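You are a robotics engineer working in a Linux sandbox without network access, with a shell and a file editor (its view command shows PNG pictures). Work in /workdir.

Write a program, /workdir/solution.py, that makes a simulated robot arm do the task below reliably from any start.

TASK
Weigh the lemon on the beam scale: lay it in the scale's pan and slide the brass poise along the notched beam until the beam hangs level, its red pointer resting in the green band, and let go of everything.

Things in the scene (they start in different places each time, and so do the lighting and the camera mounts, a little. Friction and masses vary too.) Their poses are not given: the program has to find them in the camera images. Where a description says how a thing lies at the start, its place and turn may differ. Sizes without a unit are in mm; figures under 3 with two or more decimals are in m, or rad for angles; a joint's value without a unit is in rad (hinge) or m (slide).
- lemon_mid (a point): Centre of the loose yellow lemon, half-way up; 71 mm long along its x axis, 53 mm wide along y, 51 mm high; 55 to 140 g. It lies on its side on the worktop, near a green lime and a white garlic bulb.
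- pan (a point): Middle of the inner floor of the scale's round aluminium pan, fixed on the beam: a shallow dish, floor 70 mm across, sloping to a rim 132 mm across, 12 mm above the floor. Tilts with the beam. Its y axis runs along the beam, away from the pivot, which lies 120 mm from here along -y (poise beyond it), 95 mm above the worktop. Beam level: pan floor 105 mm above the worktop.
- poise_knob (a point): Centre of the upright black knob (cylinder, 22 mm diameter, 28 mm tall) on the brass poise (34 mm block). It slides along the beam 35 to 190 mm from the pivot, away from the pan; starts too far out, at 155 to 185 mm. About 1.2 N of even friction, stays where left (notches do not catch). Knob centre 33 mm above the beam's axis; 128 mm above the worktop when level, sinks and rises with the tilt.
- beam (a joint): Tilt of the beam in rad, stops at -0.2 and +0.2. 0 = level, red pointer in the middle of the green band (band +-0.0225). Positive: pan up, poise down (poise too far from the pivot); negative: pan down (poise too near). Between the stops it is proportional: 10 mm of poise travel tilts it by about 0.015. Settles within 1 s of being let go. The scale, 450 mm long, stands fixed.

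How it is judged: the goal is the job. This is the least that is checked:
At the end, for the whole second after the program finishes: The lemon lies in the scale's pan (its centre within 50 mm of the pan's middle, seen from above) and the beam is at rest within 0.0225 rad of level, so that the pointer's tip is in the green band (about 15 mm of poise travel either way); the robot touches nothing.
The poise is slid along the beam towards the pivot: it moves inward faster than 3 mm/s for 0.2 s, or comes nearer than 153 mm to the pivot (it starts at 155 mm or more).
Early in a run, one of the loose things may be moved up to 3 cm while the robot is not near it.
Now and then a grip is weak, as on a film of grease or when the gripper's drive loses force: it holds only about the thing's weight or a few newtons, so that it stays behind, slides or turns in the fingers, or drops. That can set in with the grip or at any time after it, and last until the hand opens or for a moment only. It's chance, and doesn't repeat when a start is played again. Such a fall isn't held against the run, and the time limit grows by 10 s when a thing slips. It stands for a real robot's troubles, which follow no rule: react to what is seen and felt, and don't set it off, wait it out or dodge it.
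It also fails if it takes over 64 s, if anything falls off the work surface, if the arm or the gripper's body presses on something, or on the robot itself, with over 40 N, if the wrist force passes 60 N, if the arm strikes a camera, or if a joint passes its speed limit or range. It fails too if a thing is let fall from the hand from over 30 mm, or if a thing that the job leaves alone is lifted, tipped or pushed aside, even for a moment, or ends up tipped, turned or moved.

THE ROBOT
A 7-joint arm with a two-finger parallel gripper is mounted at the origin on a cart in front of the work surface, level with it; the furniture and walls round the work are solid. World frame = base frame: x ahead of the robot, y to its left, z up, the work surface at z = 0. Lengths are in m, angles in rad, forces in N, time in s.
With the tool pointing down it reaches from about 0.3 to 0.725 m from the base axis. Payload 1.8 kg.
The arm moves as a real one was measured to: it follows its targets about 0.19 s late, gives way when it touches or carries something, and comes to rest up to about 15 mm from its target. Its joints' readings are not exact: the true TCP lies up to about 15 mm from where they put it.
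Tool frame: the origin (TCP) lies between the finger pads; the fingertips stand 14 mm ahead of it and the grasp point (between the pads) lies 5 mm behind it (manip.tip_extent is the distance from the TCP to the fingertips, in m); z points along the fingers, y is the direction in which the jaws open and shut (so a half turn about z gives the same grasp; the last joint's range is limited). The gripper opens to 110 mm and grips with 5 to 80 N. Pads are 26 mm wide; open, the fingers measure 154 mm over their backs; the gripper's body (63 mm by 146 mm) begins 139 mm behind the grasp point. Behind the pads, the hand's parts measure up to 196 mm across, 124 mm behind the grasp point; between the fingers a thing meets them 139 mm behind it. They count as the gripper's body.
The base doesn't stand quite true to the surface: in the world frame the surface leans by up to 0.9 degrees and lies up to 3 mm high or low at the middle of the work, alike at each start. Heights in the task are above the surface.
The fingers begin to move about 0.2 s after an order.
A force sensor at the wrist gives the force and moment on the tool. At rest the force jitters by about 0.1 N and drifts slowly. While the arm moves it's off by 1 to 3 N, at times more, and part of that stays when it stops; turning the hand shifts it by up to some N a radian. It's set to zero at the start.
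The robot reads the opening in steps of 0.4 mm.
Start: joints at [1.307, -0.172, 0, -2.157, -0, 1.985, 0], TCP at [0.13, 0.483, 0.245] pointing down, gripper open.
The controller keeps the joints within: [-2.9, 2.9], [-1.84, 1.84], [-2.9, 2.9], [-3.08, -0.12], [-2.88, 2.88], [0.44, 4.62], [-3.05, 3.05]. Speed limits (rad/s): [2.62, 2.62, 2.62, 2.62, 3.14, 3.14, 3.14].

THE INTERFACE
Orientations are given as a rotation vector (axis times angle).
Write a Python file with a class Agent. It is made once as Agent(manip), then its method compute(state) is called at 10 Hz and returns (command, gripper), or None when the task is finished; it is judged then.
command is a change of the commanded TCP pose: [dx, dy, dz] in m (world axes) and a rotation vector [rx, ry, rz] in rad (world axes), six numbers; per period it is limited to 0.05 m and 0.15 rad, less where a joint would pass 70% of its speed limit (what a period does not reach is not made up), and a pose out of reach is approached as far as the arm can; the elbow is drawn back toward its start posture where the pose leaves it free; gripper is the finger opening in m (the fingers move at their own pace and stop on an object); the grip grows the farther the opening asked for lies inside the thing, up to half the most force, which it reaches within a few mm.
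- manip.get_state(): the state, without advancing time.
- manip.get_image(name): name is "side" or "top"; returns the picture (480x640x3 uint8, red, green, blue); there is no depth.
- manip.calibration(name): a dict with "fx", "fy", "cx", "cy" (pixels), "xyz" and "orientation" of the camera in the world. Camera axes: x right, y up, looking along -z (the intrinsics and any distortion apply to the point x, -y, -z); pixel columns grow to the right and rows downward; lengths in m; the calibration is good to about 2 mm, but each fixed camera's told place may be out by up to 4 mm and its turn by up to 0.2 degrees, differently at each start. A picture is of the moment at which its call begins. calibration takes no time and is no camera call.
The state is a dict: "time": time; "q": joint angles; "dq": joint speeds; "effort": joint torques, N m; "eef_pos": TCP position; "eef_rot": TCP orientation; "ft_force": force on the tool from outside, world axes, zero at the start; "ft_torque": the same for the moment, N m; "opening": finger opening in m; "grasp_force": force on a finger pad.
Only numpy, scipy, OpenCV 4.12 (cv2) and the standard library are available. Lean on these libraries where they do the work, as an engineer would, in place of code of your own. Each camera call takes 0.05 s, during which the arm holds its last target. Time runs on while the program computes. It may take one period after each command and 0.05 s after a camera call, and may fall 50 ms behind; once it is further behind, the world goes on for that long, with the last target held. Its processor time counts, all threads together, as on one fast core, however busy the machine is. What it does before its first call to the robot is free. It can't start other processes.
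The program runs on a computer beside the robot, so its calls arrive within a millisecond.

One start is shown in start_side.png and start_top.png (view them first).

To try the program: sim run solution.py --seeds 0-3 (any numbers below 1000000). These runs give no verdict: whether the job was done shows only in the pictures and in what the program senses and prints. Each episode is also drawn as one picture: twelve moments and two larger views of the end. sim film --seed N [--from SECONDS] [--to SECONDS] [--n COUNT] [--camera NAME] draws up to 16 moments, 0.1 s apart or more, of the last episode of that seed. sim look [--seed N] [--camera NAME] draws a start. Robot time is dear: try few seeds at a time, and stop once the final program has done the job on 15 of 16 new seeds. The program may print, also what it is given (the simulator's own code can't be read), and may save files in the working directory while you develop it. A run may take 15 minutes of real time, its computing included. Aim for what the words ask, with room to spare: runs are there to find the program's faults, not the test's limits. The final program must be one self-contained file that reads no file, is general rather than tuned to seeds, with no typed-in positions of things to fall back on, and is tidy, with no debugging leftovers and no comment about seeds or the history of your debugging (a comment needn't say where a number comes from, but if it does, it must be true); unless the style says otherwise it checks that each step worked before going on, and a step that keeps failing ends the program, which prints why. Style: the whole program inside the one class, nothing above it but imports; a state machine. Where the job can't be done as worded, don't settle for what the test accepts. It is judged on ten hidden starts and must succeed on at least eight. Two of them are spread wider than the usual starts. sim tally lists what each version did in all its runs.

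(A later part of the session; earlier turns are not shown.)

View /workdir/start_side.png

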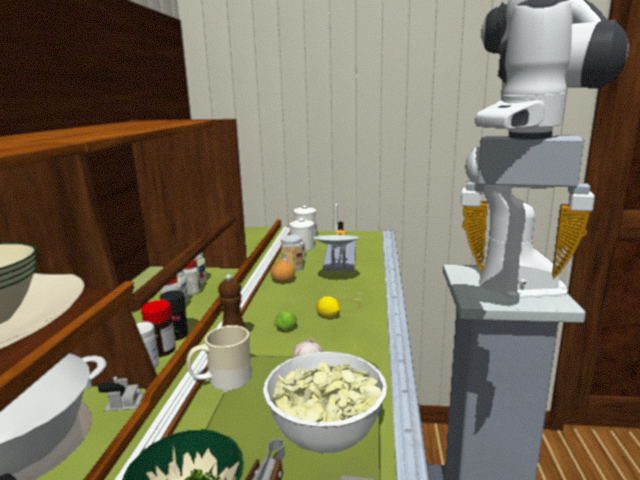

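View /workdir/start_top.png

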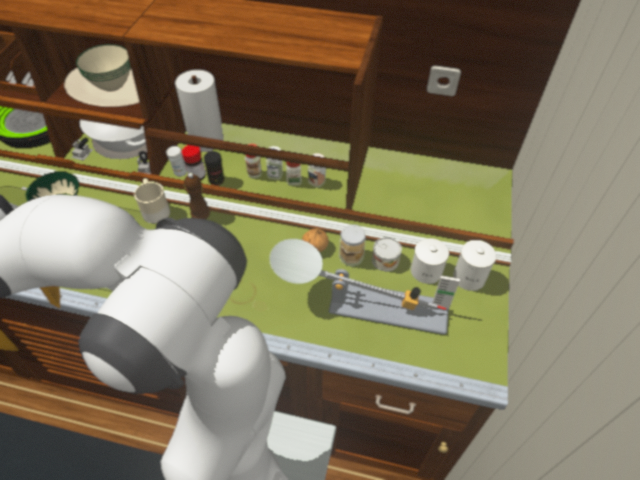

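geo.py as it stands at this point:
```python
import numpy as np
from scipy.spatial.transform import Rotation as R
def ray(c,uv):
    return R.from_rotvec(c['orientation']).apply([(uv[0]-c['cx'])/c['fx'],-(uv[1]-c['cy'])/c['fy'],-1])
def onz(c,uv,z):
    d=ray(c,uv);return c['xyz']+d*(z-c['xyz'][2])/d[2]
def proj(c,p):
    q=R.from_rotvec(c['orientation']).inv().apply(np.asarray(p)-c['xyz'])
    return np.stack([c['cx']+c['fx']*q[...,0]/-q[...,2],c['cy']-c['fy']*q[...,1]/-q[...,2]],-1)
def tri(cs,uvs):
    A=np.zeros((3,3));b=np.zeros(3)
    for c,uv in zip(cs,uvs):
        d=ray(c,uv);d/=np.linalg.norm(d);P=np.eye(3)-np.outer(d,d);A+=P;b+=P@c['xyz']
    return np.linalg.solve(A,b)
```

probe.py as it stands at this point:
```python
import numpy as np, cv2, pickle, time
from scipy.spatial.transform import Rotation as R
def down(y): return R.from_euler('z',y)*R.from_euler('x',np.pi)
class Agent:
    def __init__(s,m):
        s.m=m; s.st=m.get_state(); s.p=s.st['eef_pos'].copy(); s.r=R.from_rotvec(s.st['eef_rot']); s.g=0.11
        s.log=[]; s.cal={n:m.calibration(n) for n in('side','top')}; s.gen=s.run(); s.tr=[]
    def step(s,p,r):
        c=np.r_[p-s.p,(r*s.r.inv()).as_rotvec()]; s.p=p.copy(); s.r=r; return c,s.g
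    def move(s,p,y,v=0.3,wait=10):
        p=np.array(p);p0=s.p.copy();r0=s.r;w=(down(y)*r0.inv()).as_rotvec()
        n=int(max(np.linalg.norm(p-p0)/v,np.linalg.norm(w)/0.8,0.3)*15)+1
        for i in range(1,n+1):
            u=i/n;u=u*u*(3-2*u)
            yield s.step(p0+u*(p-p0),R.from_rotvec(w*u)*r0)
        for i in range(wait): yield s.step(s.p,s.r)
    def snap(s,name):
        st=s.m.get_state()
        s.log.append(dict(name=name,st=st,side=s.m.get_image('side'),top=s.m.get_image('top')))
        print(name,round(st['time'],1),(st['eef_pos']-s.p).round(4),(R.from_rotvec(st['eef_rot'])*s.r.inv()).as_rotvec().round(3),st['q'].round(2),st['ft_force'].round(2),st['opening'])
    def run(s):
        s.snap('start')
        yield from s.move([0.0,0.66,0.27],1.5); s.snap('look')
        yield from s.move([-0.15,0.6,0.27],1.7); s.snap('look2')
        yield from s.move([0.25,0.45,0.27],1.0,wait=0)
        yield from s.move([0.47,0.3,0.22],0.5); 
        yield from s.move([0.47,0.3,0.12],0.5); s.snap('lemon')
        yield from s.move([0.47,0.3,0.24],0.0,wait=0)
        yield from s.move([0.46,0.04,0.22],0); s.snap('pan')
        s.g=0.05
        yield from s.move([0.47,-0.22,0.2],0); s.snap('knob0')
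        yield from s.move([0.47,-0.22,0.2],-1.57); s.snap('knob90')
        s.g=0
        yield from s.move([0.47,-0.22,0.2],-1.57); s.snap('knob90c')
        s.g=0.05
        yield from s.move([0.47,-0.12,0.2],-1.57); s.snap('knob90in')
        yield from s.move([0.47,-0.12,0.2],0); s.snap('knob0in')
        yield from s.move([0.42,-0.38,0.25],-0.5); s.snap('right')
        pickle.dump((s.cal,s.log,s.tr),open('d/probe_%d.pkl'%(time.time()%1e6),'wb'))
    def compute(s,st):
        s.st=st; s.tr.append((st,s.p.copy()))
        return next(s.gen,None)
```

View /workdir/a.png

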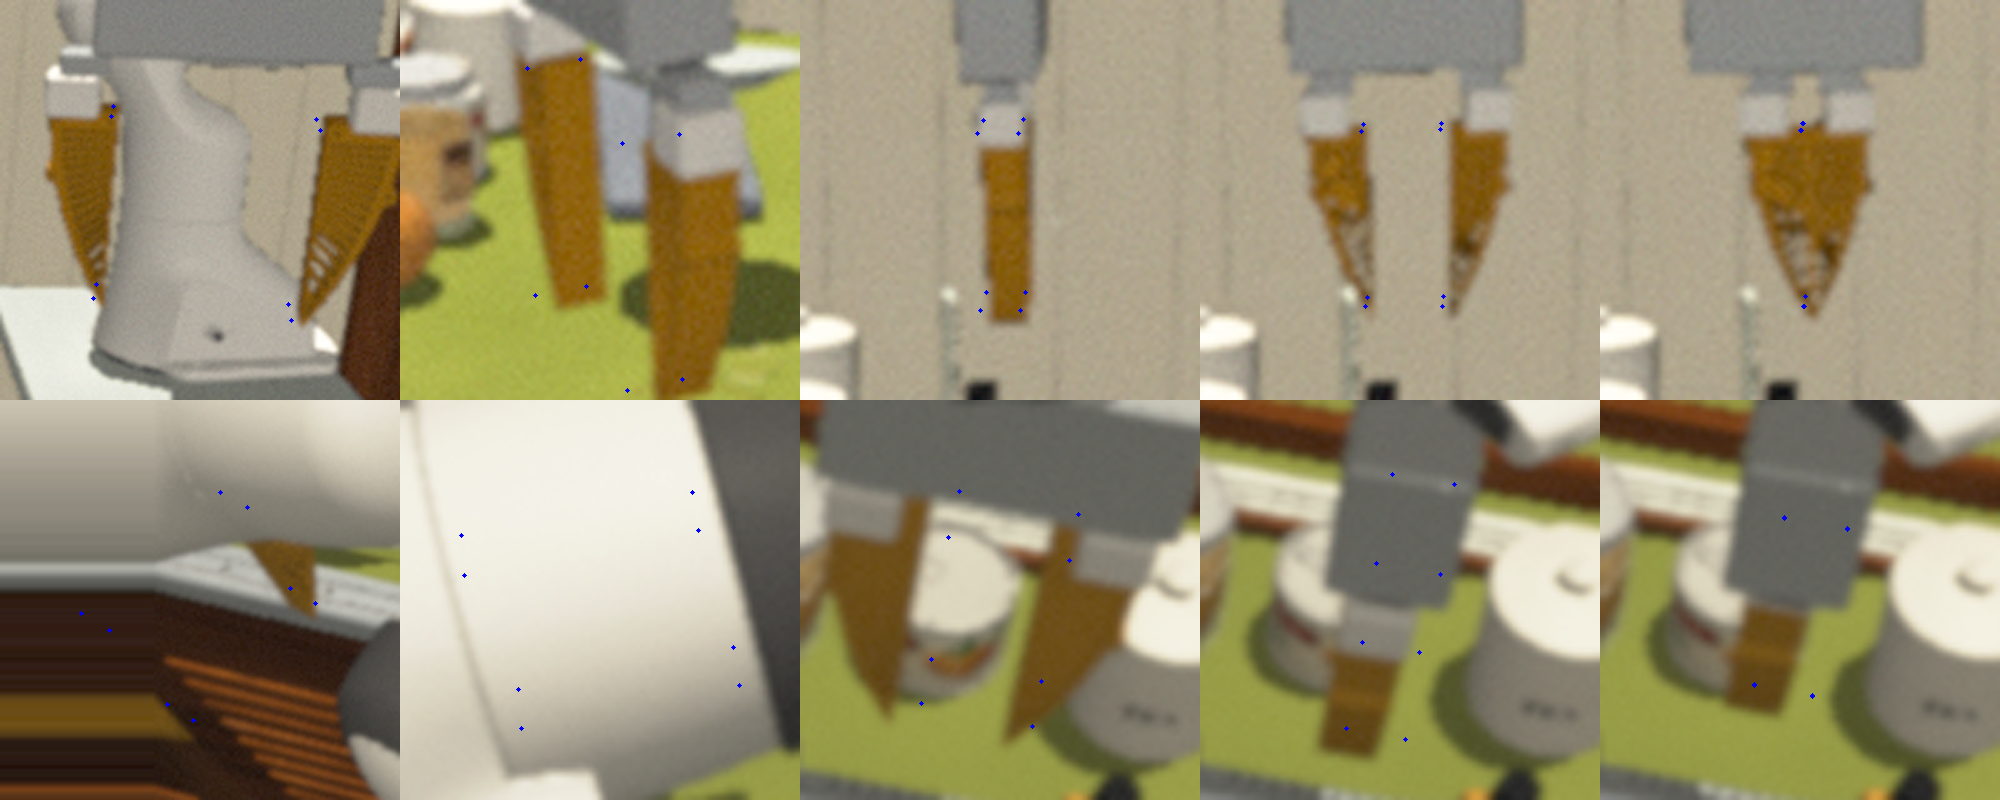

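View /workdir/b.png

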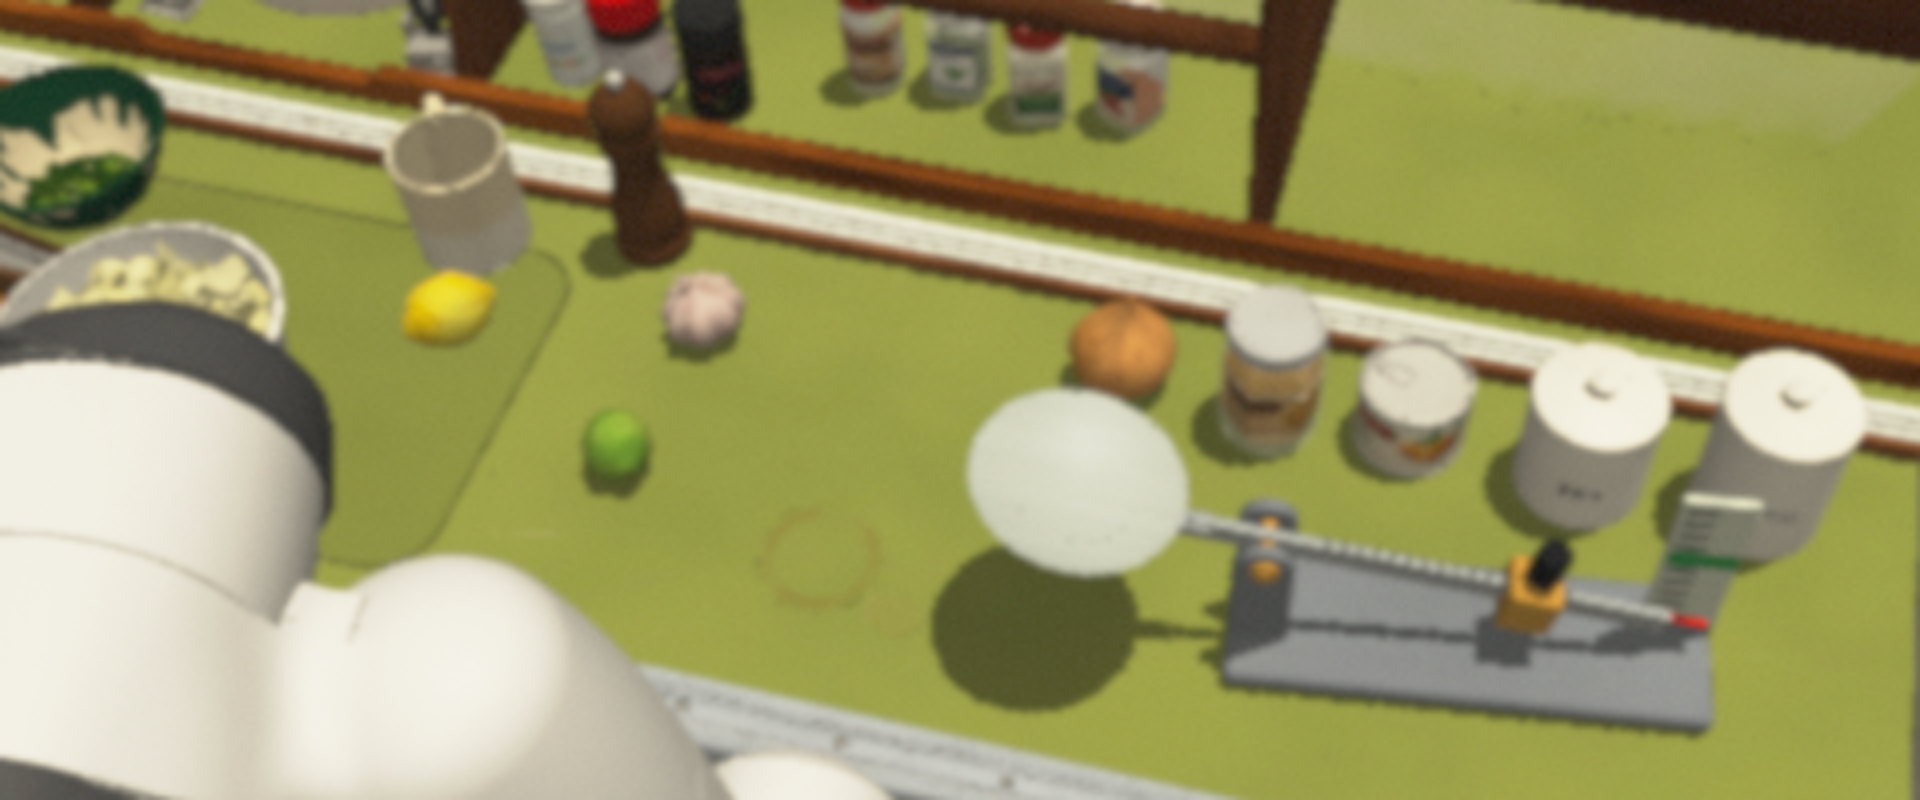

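```bash
cd /workdir; python3 - <<'E'
s=open('probe.py').read()
a=s.index("        s.snap('start')");b=s.index("        pickle.dump")
s=s[:a]+"""        s.snap('start')
        yield from s.move([-0.14,0.66,0.2],1.7,v=0.35,wait=5)
        for k in range(4):
            s.snap('look')
            if k<3:
                for i in range(12): yield s.step(s.p,s.r)
"""+s[b:].replace("probe_%d","look_%d").replace("time.time()%1e6","abs(s.cal['top']['xyz'][0]*1e7)")
s=s.replace("        print(name,","        if 0:print(name,")
open('probe2.py','w').write(s)
E
sim run probe2.py --seeds 2-11 | grep -v drawn; python3 -c "
import pickle,glob,cv2,numpy as np
im=[]
for f in sorted(glob.glob('d/look*')):
  c,l,tr=pickle.load(open(f,'rb'));im.append(cv2.resize(l[-1]['top'][130:350,20:520,::-1],None,fx=1.9,fy=1.9,interpolation=cv2.INTER_CUBIC))
  print(f,[round(e['st']['time'],1) for e in l],[int((cv2.absdiff(cv2.blur(a['top'],(3,3)),cv2.blur(b['top'],(3,3))).max(2)[170:270,125:260]>40).sum()) for a,b in zip(l[1:],l[2:])],[int((cv2.absdiff(cv2.blur(a['side'],(3,3)),cv2.blur(b['side'],(3,3))).max(2)[280:370,240:380]>40).sum()) for a,b in zip(l,l[1:])])
cv2.imwrite('a.png',np.vstack([np.hstack(im[i:i+2]) for i in range(0,len(im)-1,2)]))"
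```

View /workdir/a.png

```text
seed 2: ran (7.3 s)
  peaks (forces smoothed over 0.04 s; joint_speed as a share of its limit): {'wrist_N': 1.56, 'joint_speed': 0.26}
seed 3: ran (7.3 s)
  peaks (forces smoothed over 0.04 s; joint_speed as a share of its limit): {'wrist_N': 1.56, 'joint_speed': 0.26}
seed 4: ran (7.3 s)
  peaks (forces smoothed over 0.04 s; joint_speed as a share of its limit): {'wrist_N': 1.56, 'joint_speed': 0.26}
seed 5: ran (7.3 s)
  peaks (forces smoothed over 0.04 s; joint_speed as a share of its limit): {'wrist_N': 1.56, 'joint_speed': 0.26}
seed 6: ran (7.3 s)
  peaks (forces smoothed over 0.04 s; joint_speed as a share of its limit): {'wrist_N': 1.56, 'joint_speed': 0.26}
seed 7: ran (7.3 s)
  peaks (forces smoothed over 0.04 s; joint_speed as a share of its limit): {'wrist_N': 1.55, 'joint_speed': 0.26}
seed 8: ran (7.3 s)
  peaks (forces smoothed over 0.04 s; joint_speed as a share of its limit): {'wrist_N': 1.56, 'joint_speed': 0.26}
seed 9: ran (7.3 s)
  peaks (forces smoothed over 0.04 s; joint_speed as a share of its limit): {'wrist_N': 1.56, 'joint_speed': 0.26}
seed 10: ran (7.3 s)
  peaks (forces smoothed over 0.04 s; joint_speed as a share of its limit): {'wrist_N': 1.56, 'joint_speed': 0.26}
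seed 11: ran (7.3 s)
  peaks (forces smoothed over 0.04 s; joint_speed as a share of its limit): {'wrist_N': 1.56, 'joint_speed': 0.26}
10 run
d/look_2603318.pkl [0.0, 2.0, 3.3, 4.6, 5.9] [79, 0, 0] [0, 357, 0, 0]
d/look_2603850.pkl [0.0, 2.0, 3.3, 4.6, 5.9] [290, 0, 0] [0, 489, 0, 0]
d/look_2623597.pkl [0.0, 2.0, 3.3, 4.6, 5.9] [0, 0, 0] [130, 0, 0, 0]
d/look_2743941.pkl [0.0, 2.0, 3.3, 4.6, 5.9] [0, 0, 0] [0, 232, 0, 0]
d/look_2778796.pkl [0.0, 2.0, 3.3, 4.6, 5.9] [0, 0, 0] [367, 0, 0, 0]
d/look_2781611.pkl [0.0, 2.0, 3.3, 4.6, 5.9] [431, 38, 4] [0, 682, 0, 0]
d/look_2845818.pkl [0.0, 2.0, 3.3, 4.6, 5.9] [25, 0, 0] [0, 442, 0, 0]
d/look_2868292.pkl [0.0, 2.0, 3.3, 4.6, 5.9] [0, 363, 0] [0, 0, 541, 0]
d/look_2878322.pkl [0.0, 2.0, 3.3, 4.6, 5.9] [0, 0, 0] [364, 0, 0, 0]
d/look_2904617.pkl [0.0, 2.0, 3.3, 4.6, 5.9] [0, 0, 0] [172, 0, 0, 0]
```

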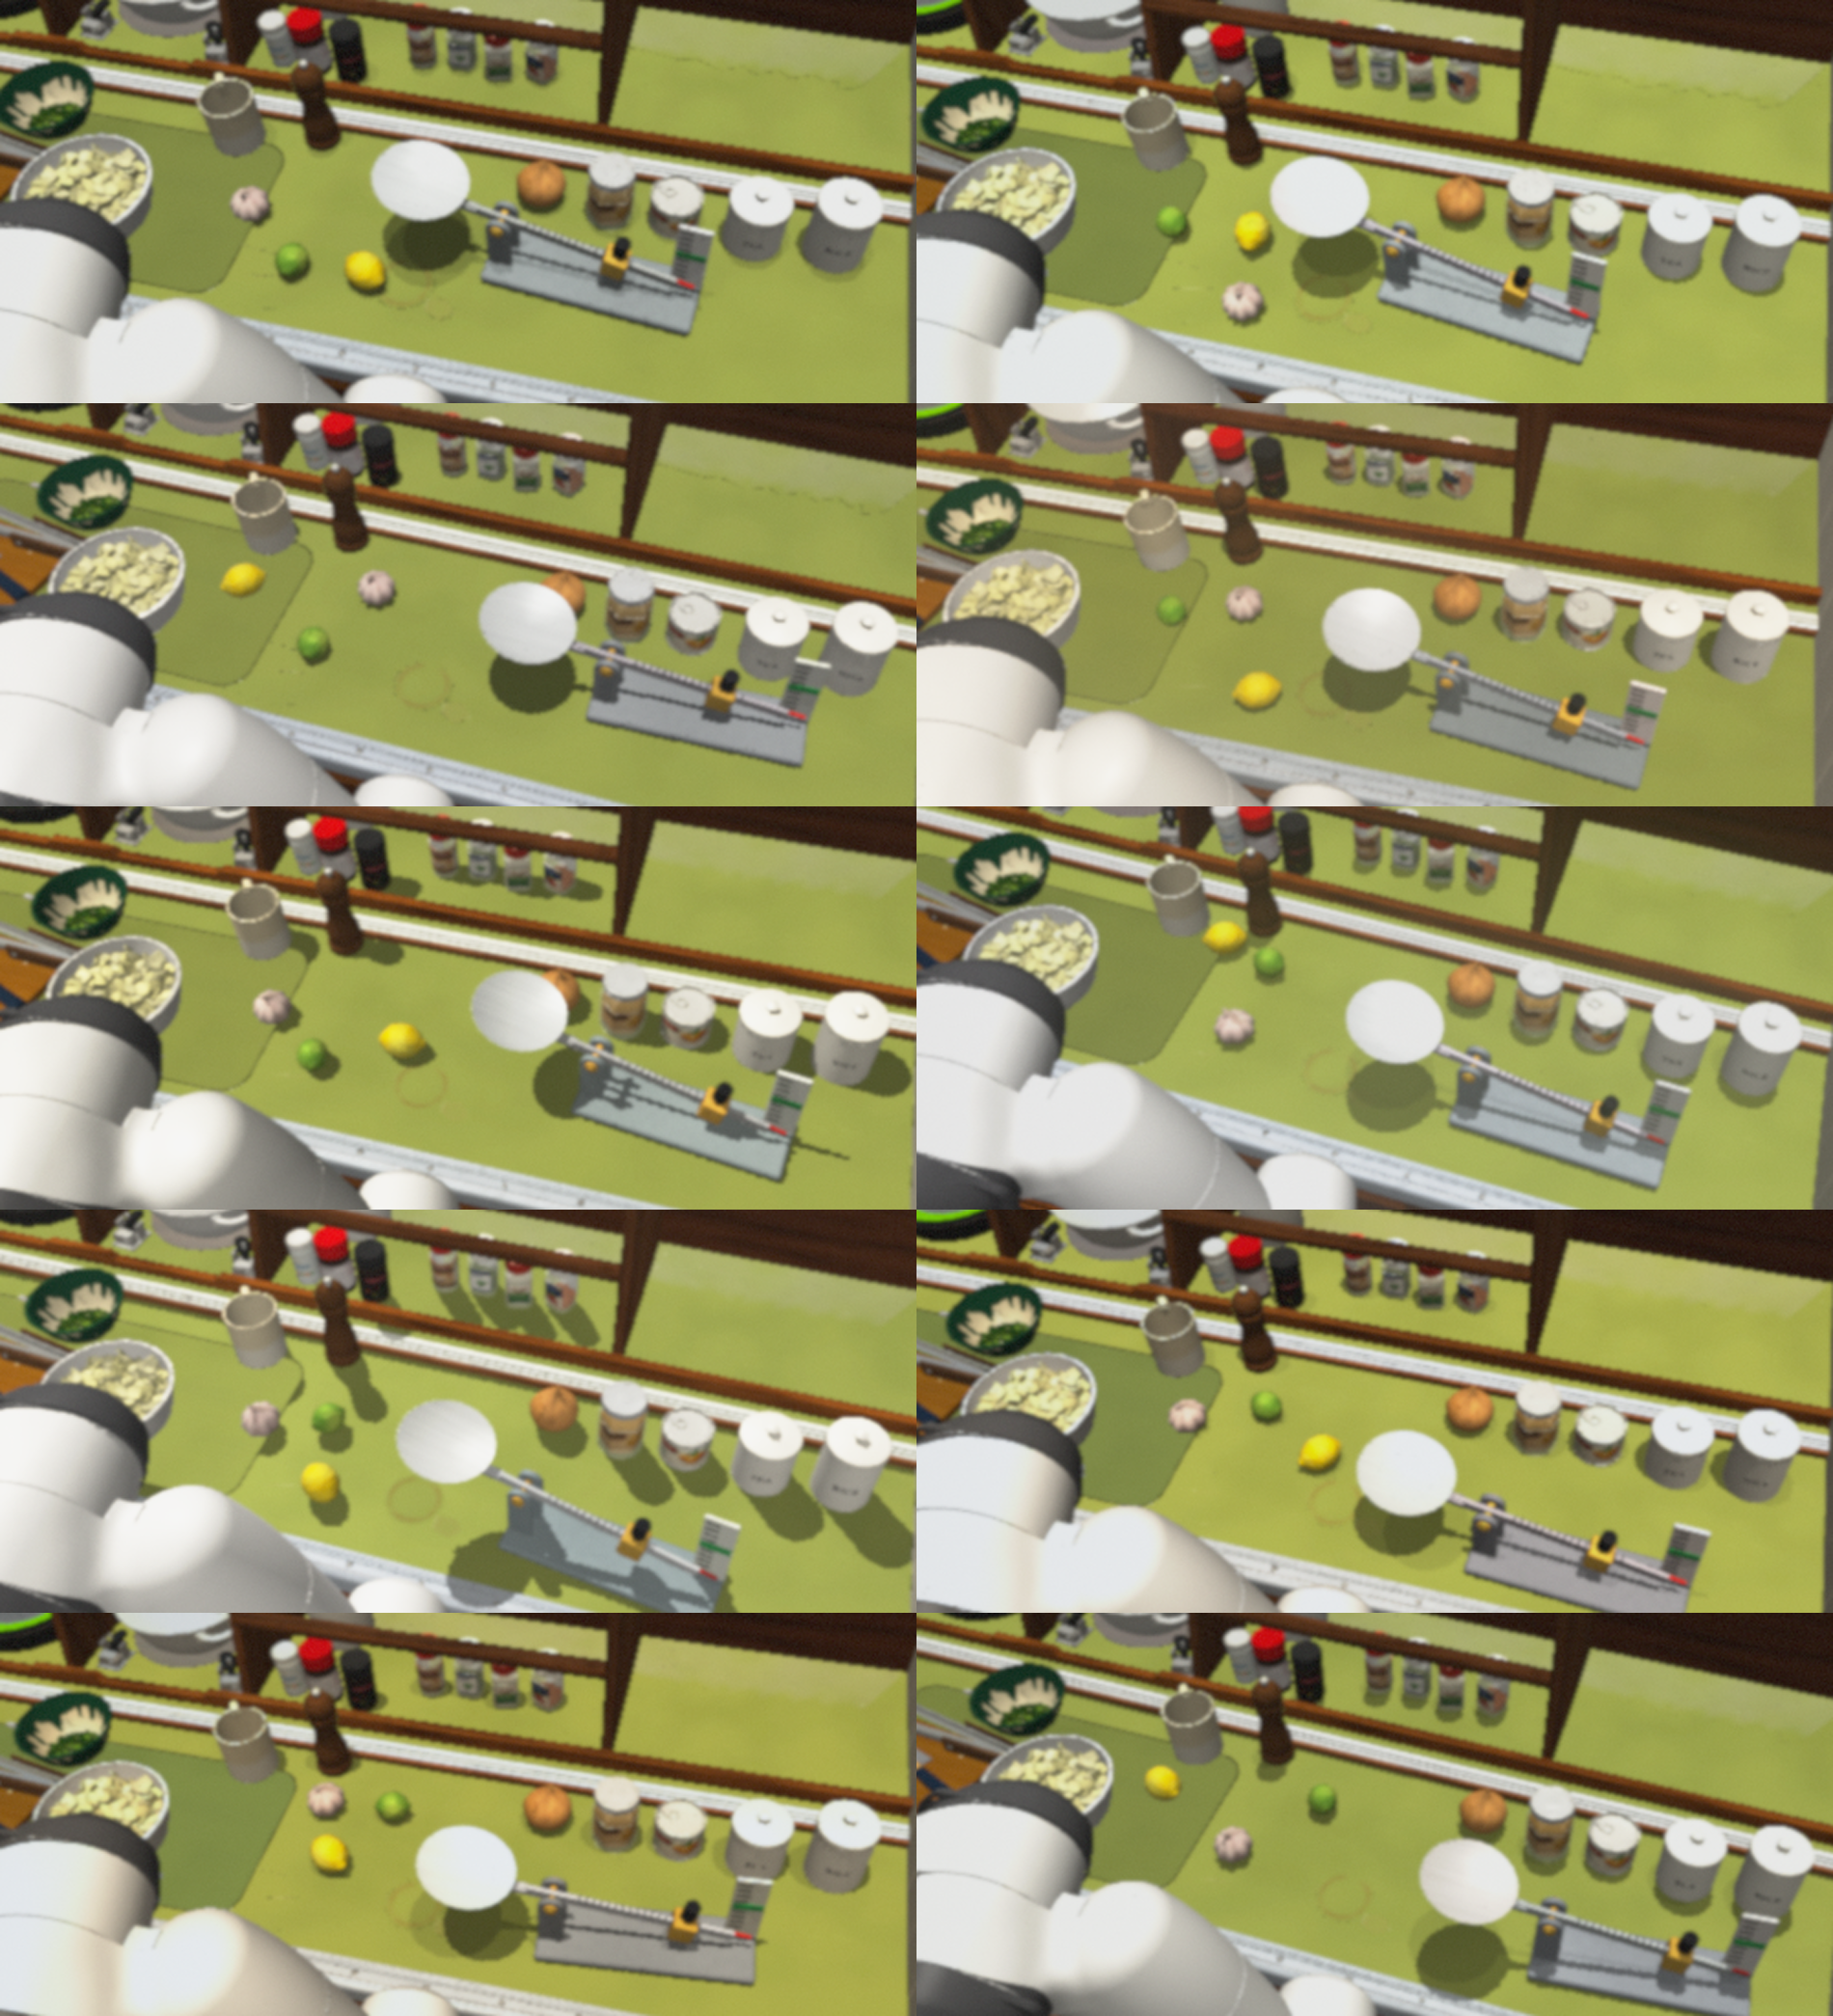

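```bash
cd /workdir; cat > v2.py <<'E'
import pickle,glob,cv2,numpy as np
from geo import *
rows=[]
for f in sorted(glob.glob('d/look*')):
  c,l,tr=pickle.load(open(f,'rb'));e=l[-1]
  out=[]
  for cam,sl in(('top',np.s_[150:350,60:520]),('side',np.s_[190:390,200:400])):
    im=cv2.GaussianBlur(e[cam],(0,0),0.7);h=cv2.cvtColor(im.astype(np.float32)/255,cv2.COLOR_RGB2HSV)
    g=np.stack(np.meshgrid(np.linspace(.35,.6,30),np.linspace(-.3,.4,40),[0]),-1).reshape(-1,3);u=proj(c[cam],g).astype(int)
    m=np.median(h[u[:,1],u[:,0]],0);print(cam,m.round(2),end=' ')
    H=cv2.applyColorMap(np.clip((h[...,0]-m[0])*4+128,0,255).astype(np.uint8),cv2.COLORMAP_JET)
    S=cv2.applyColorMap(np.clip((h[...,1]-m[1])*300+128,0,255).astype(np.uint8),cv2.COLORMAP_JET)
    out+=[H[sl],S[sl]]
  out.append(e['side'][sl][:,:,::-1])
  print();rows.append(np.hstack(out))
cv2.imwrite('a.png',np.vstack(rows))
E
python3 v2.py
```

View /workdir/a.png

```text
top [66.35  0.53  0.65] side [68.81  0.54  0.77] 
top [66.25  0.54  0.69] side [66.35  0.55  0.68] 
top [66.15  0.51  0.63] side [67.13  0.56  0.7 ] 
top [63.08  0.49  0.61] side [63.66  0.51  0.63] 
top [65.27  0.53  0.66] side [68.28  0.56  0.58] 
top [66.9   0.48  0.68] side [68.39  0.56  0.63] 
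top [65.87  0.5   0.69] side [66.56  0.49  0.48] 
top [62.91  0.55  0.69] side [62.86  0.6   0.79] 
top [60.96  0.57  0.66] side [61.64  0.57  0.74] 
top [66.    0.53  0.65] side [66.92  0.54  0.74]
```

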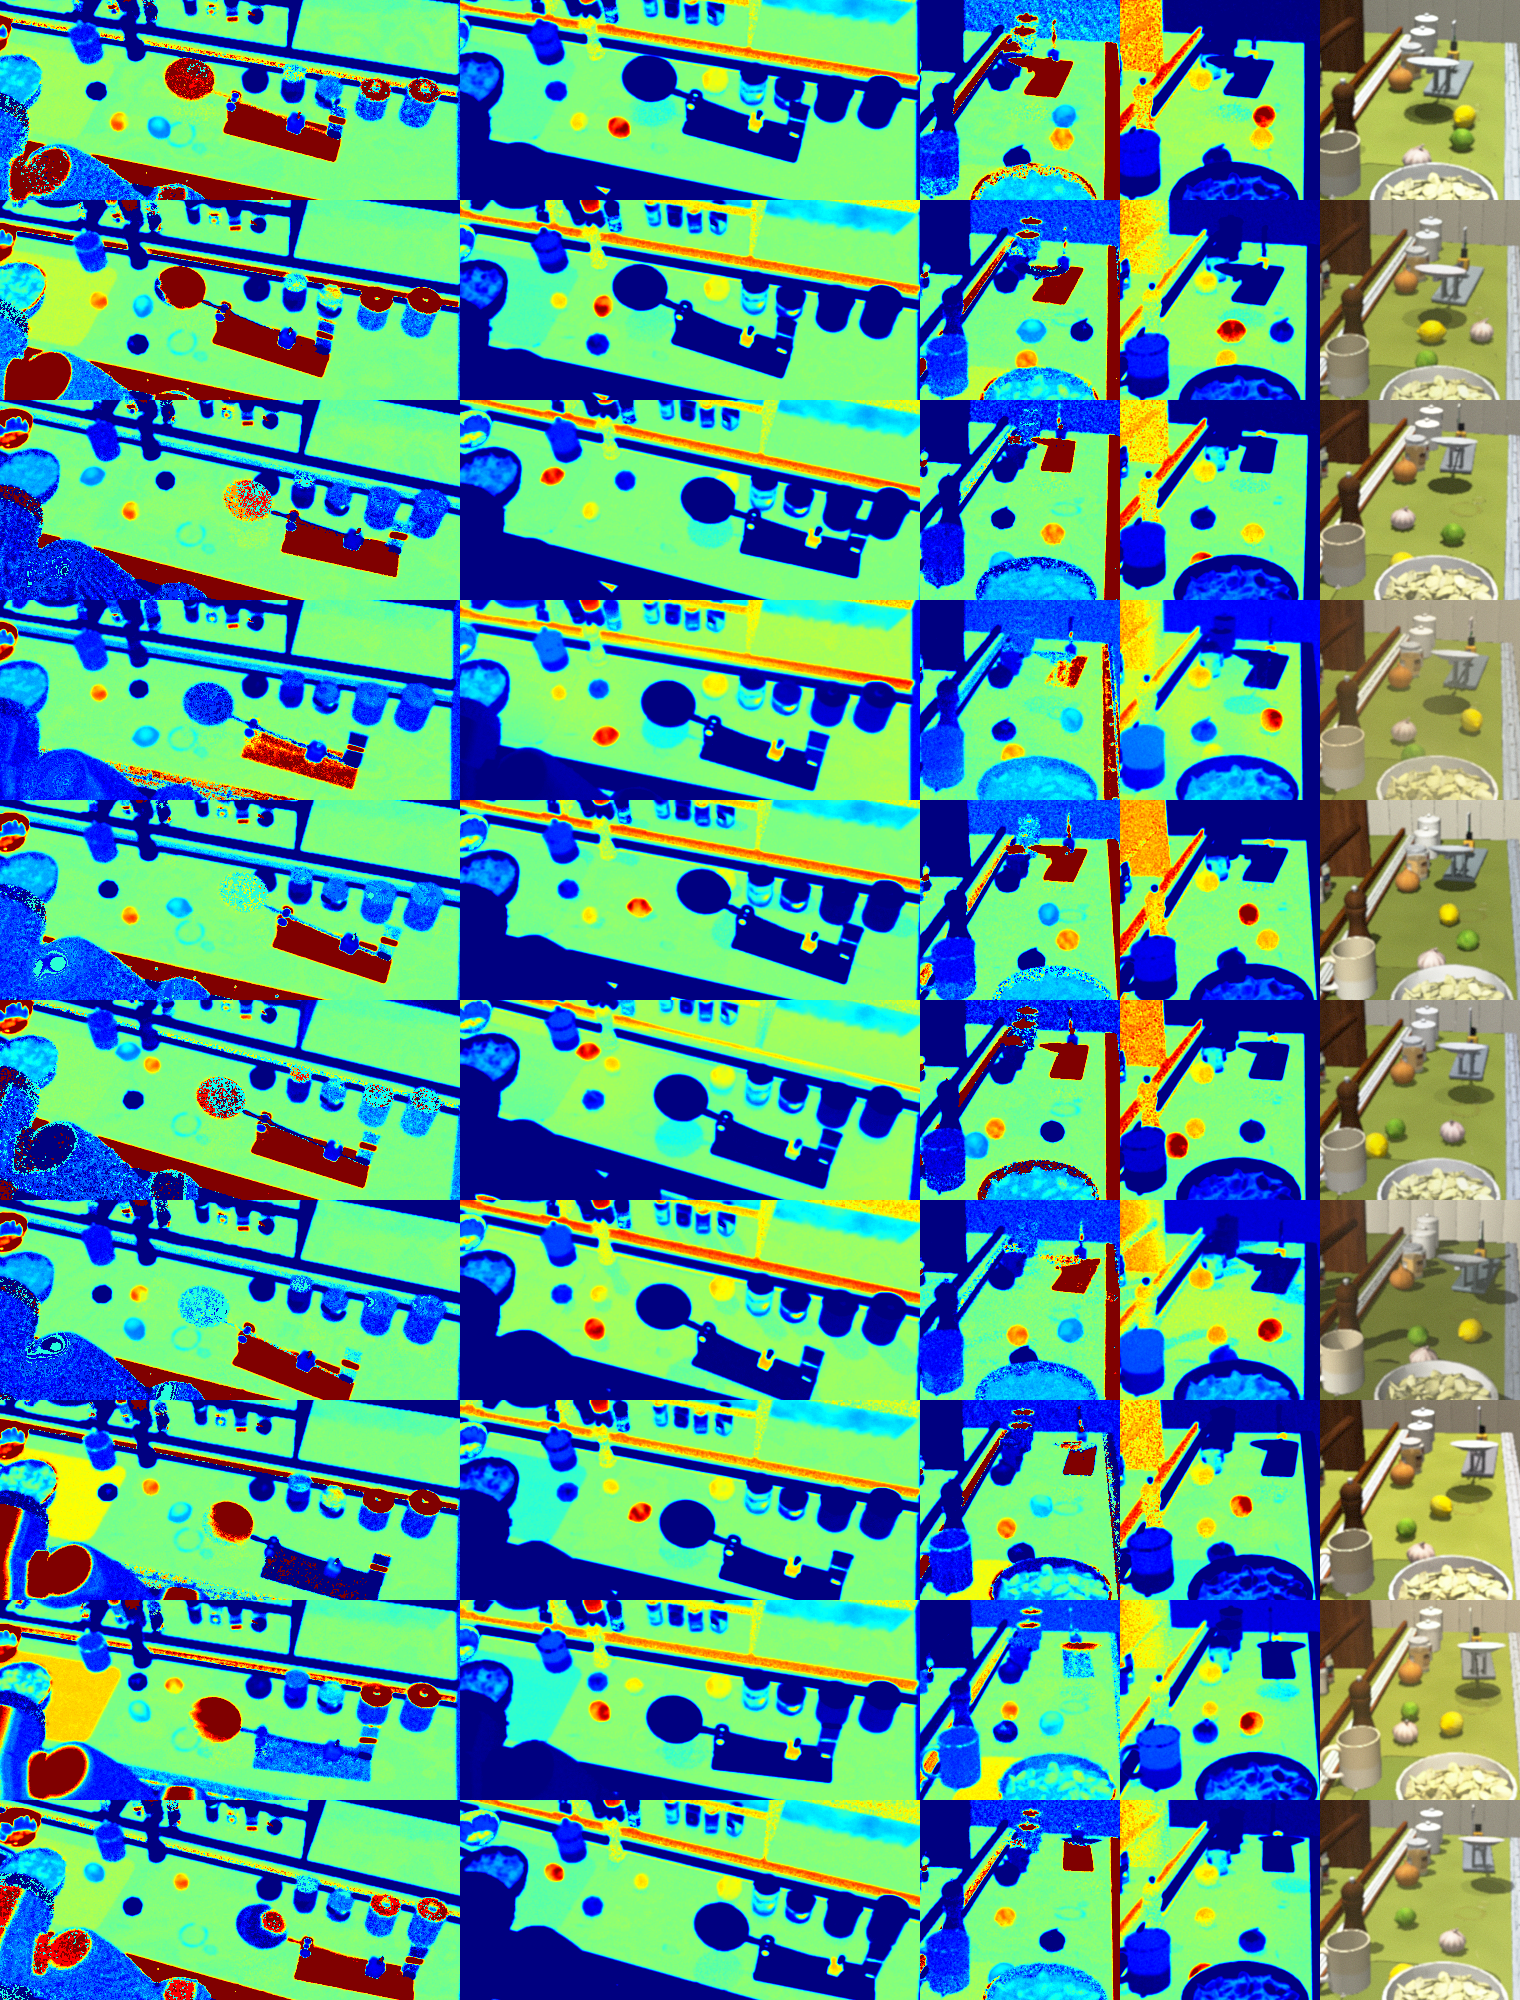

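```bash
cd /workdir; cat > v3.py <<'E'
import pickle,glob,cv2,numpy as np
from geo import *
np.set_printoptions(precision=4,suppress=True,linewidth=200)
def norm(c,im):
    g=np.stack(np.meshgrid(np.linspace(.35,.6,30),np.linspace(-.3,.4,40),[0]),-1).reshape(-1,3);u=proj(c,g).astype(int)
    return (im*(np.array([.61,.66,.31])/np.median(im[u[:,1],u[:,0]],0))).astype(np.float32)
def blobs(m,lo,hi):
    n,lab,s,cen=cv2.connectedComponentsWithStats(m.astype(np.uint8));return [(cen[i],s[i,4]) for i in range(1,n) if lo<=s[i,4]<=hi]
rows=[]
for f in sorted(glob.glob('d/look*')):
  c,l,tr=pickle.load(open(f,'rb'));e=l[-1];T=c['top'];S=c['side']
  im=norm(T,e['top']);h,s,v=cv2.split(cv2.cvtColor(im,cv2.COLOR_RGB2HSV))
  red=blobs(((h<14)|(h>340))&(s>.42)&(v>.42),4,80);gr=blobs((h>115)&(h<175)&(s>.35)&(v>.15),8,120)
  pairs=[(r,g) for r in red for g in gr if np.linalg.norm(onz(T,r[0],.045)[:2]-onz(T,g[0],.095)[:2])<.03]
  r,g=pairs[0];P=onz(T,r[0],.045);G=onz(T,g[0],.095)
  gm=cv2.morphologyEx(((s<.25)&(v>.4)).astype(np.uint8),cv2.MORPH_OPEN,cv2.getStructuringElement(cv2.MORPH_ELLIPSE,(35,35)))
  pans=[(onz(T,b[0],.1404),b[1]) for b in blobs(gm,1000,3500)];pans=[p for p in pans if abs(np.linalg.norm((p[0]-P)[:2])-.36)<.04]
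  pan=pans[0][0];a=(P-pan)*[1,1,0];L=np.linalg.norm(a);a/=L;n=np.array([-a[1],a[0],0])
  kn=[b for b in blobs((v<.27)&(s<.5),25,200) if np.linalg.norm(onz(T,b[0],.095)[:2]-(P-a*.075)[:2])<.04]
  K=onz(T,kn[0][0],.094)
  im2=norm(S,e['side']);h2,s2,v2=cv2.split(cv2.cvtColor(im2,cv2.COLOR_RGB2HSV))
  k2=[b for b in blobs((v2<.24)&(s2<.5),10,200) if np.linalg.norm(b[0]-proj(S,K))<10]
  K3=tri([T,S],[kn[0][0],k2[0][0]]) if k2 else K*np.nan
  d=((K3-pan)@a-.1132-.033*np.sin(.2))/np.cos(.2)
  print(len(pairs),len(pans),len(kn),[r[1],g[1],pans[0][1],kn[0][1]]+[k[1] for k in k2],'pan',pan[:2],'yaw %.2f L %.4f'%(np.arctan2(a[0],-a[1]),L),'band',np.array([(G-P)@a,(G-P)@n]),'knoblat %.4f'%((K-P)@n),'d %.4f dz %.4f'%(d,K3[2]-(.095+.033*np.cos(.2)-d*np.sin(.2))), proj(S,K3)-k2[0][0] if k2 else '')
  u=proj(T,P-a*.04);A=cv2.resize(cv2.getRectSubPix(im,(90,60),tuple(u-[0,8])),None,fx=6,fy=6,interpolation=cv2.INTER_CUBIC)
  u=proj(S,K);B=cv2.resize(cv2.getRectSubPix(im2,(60,60),tuple(u)),None,fx=6,fy=6,interpolation=cv2.INTER_CUBIC)
  rows.append(np.hstack([A,B])[:,:,::-1]*255)
cv2.imwrite('a.png',np.vstack([np.hstack(rows[i:i+2]) for i in range(0,10,2)]))
E
python3 v3.py | sed 's/np.int32//g'
```

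View /workdir/a.png

```text
1 1 1 [(27), (35), (1894), (56), (35)] pan [0.516  0.1453] yaw -0.06 L 0.3721 band [-0.0015  0.0102] knoblat -0.0002 d 0.1633 dz 0.0004 [-0.1558 -0.1259]
1 1 1 [(28), (29), (1908), (56), (30)] pan [0.4998 0.1662] yaw -0.11 L 0.3683 band [-0.0011  0.012 ] knoblat -0.0019 d 0.1687 dz -0.0096 [0.5938 0.4678]
1 1 1 [(23), (38), (1868), (65), (33)] pan [0.4845 0.0114] yaw 0.06 L 0.3744 band [-0.0026  0.0081] knoblat -0.0005 d 0.1578 dz 0.0055 [0.2029 0.1656]
Traceback (most recent call last):
  File "/workdir/v3.py", line 15, in <module>
    r,g=pairs[0];P=onz(T,r[0],.045);G=onz(T,g[0],.095)
        ~~~~~^^^
IndexError: list index out of range
```

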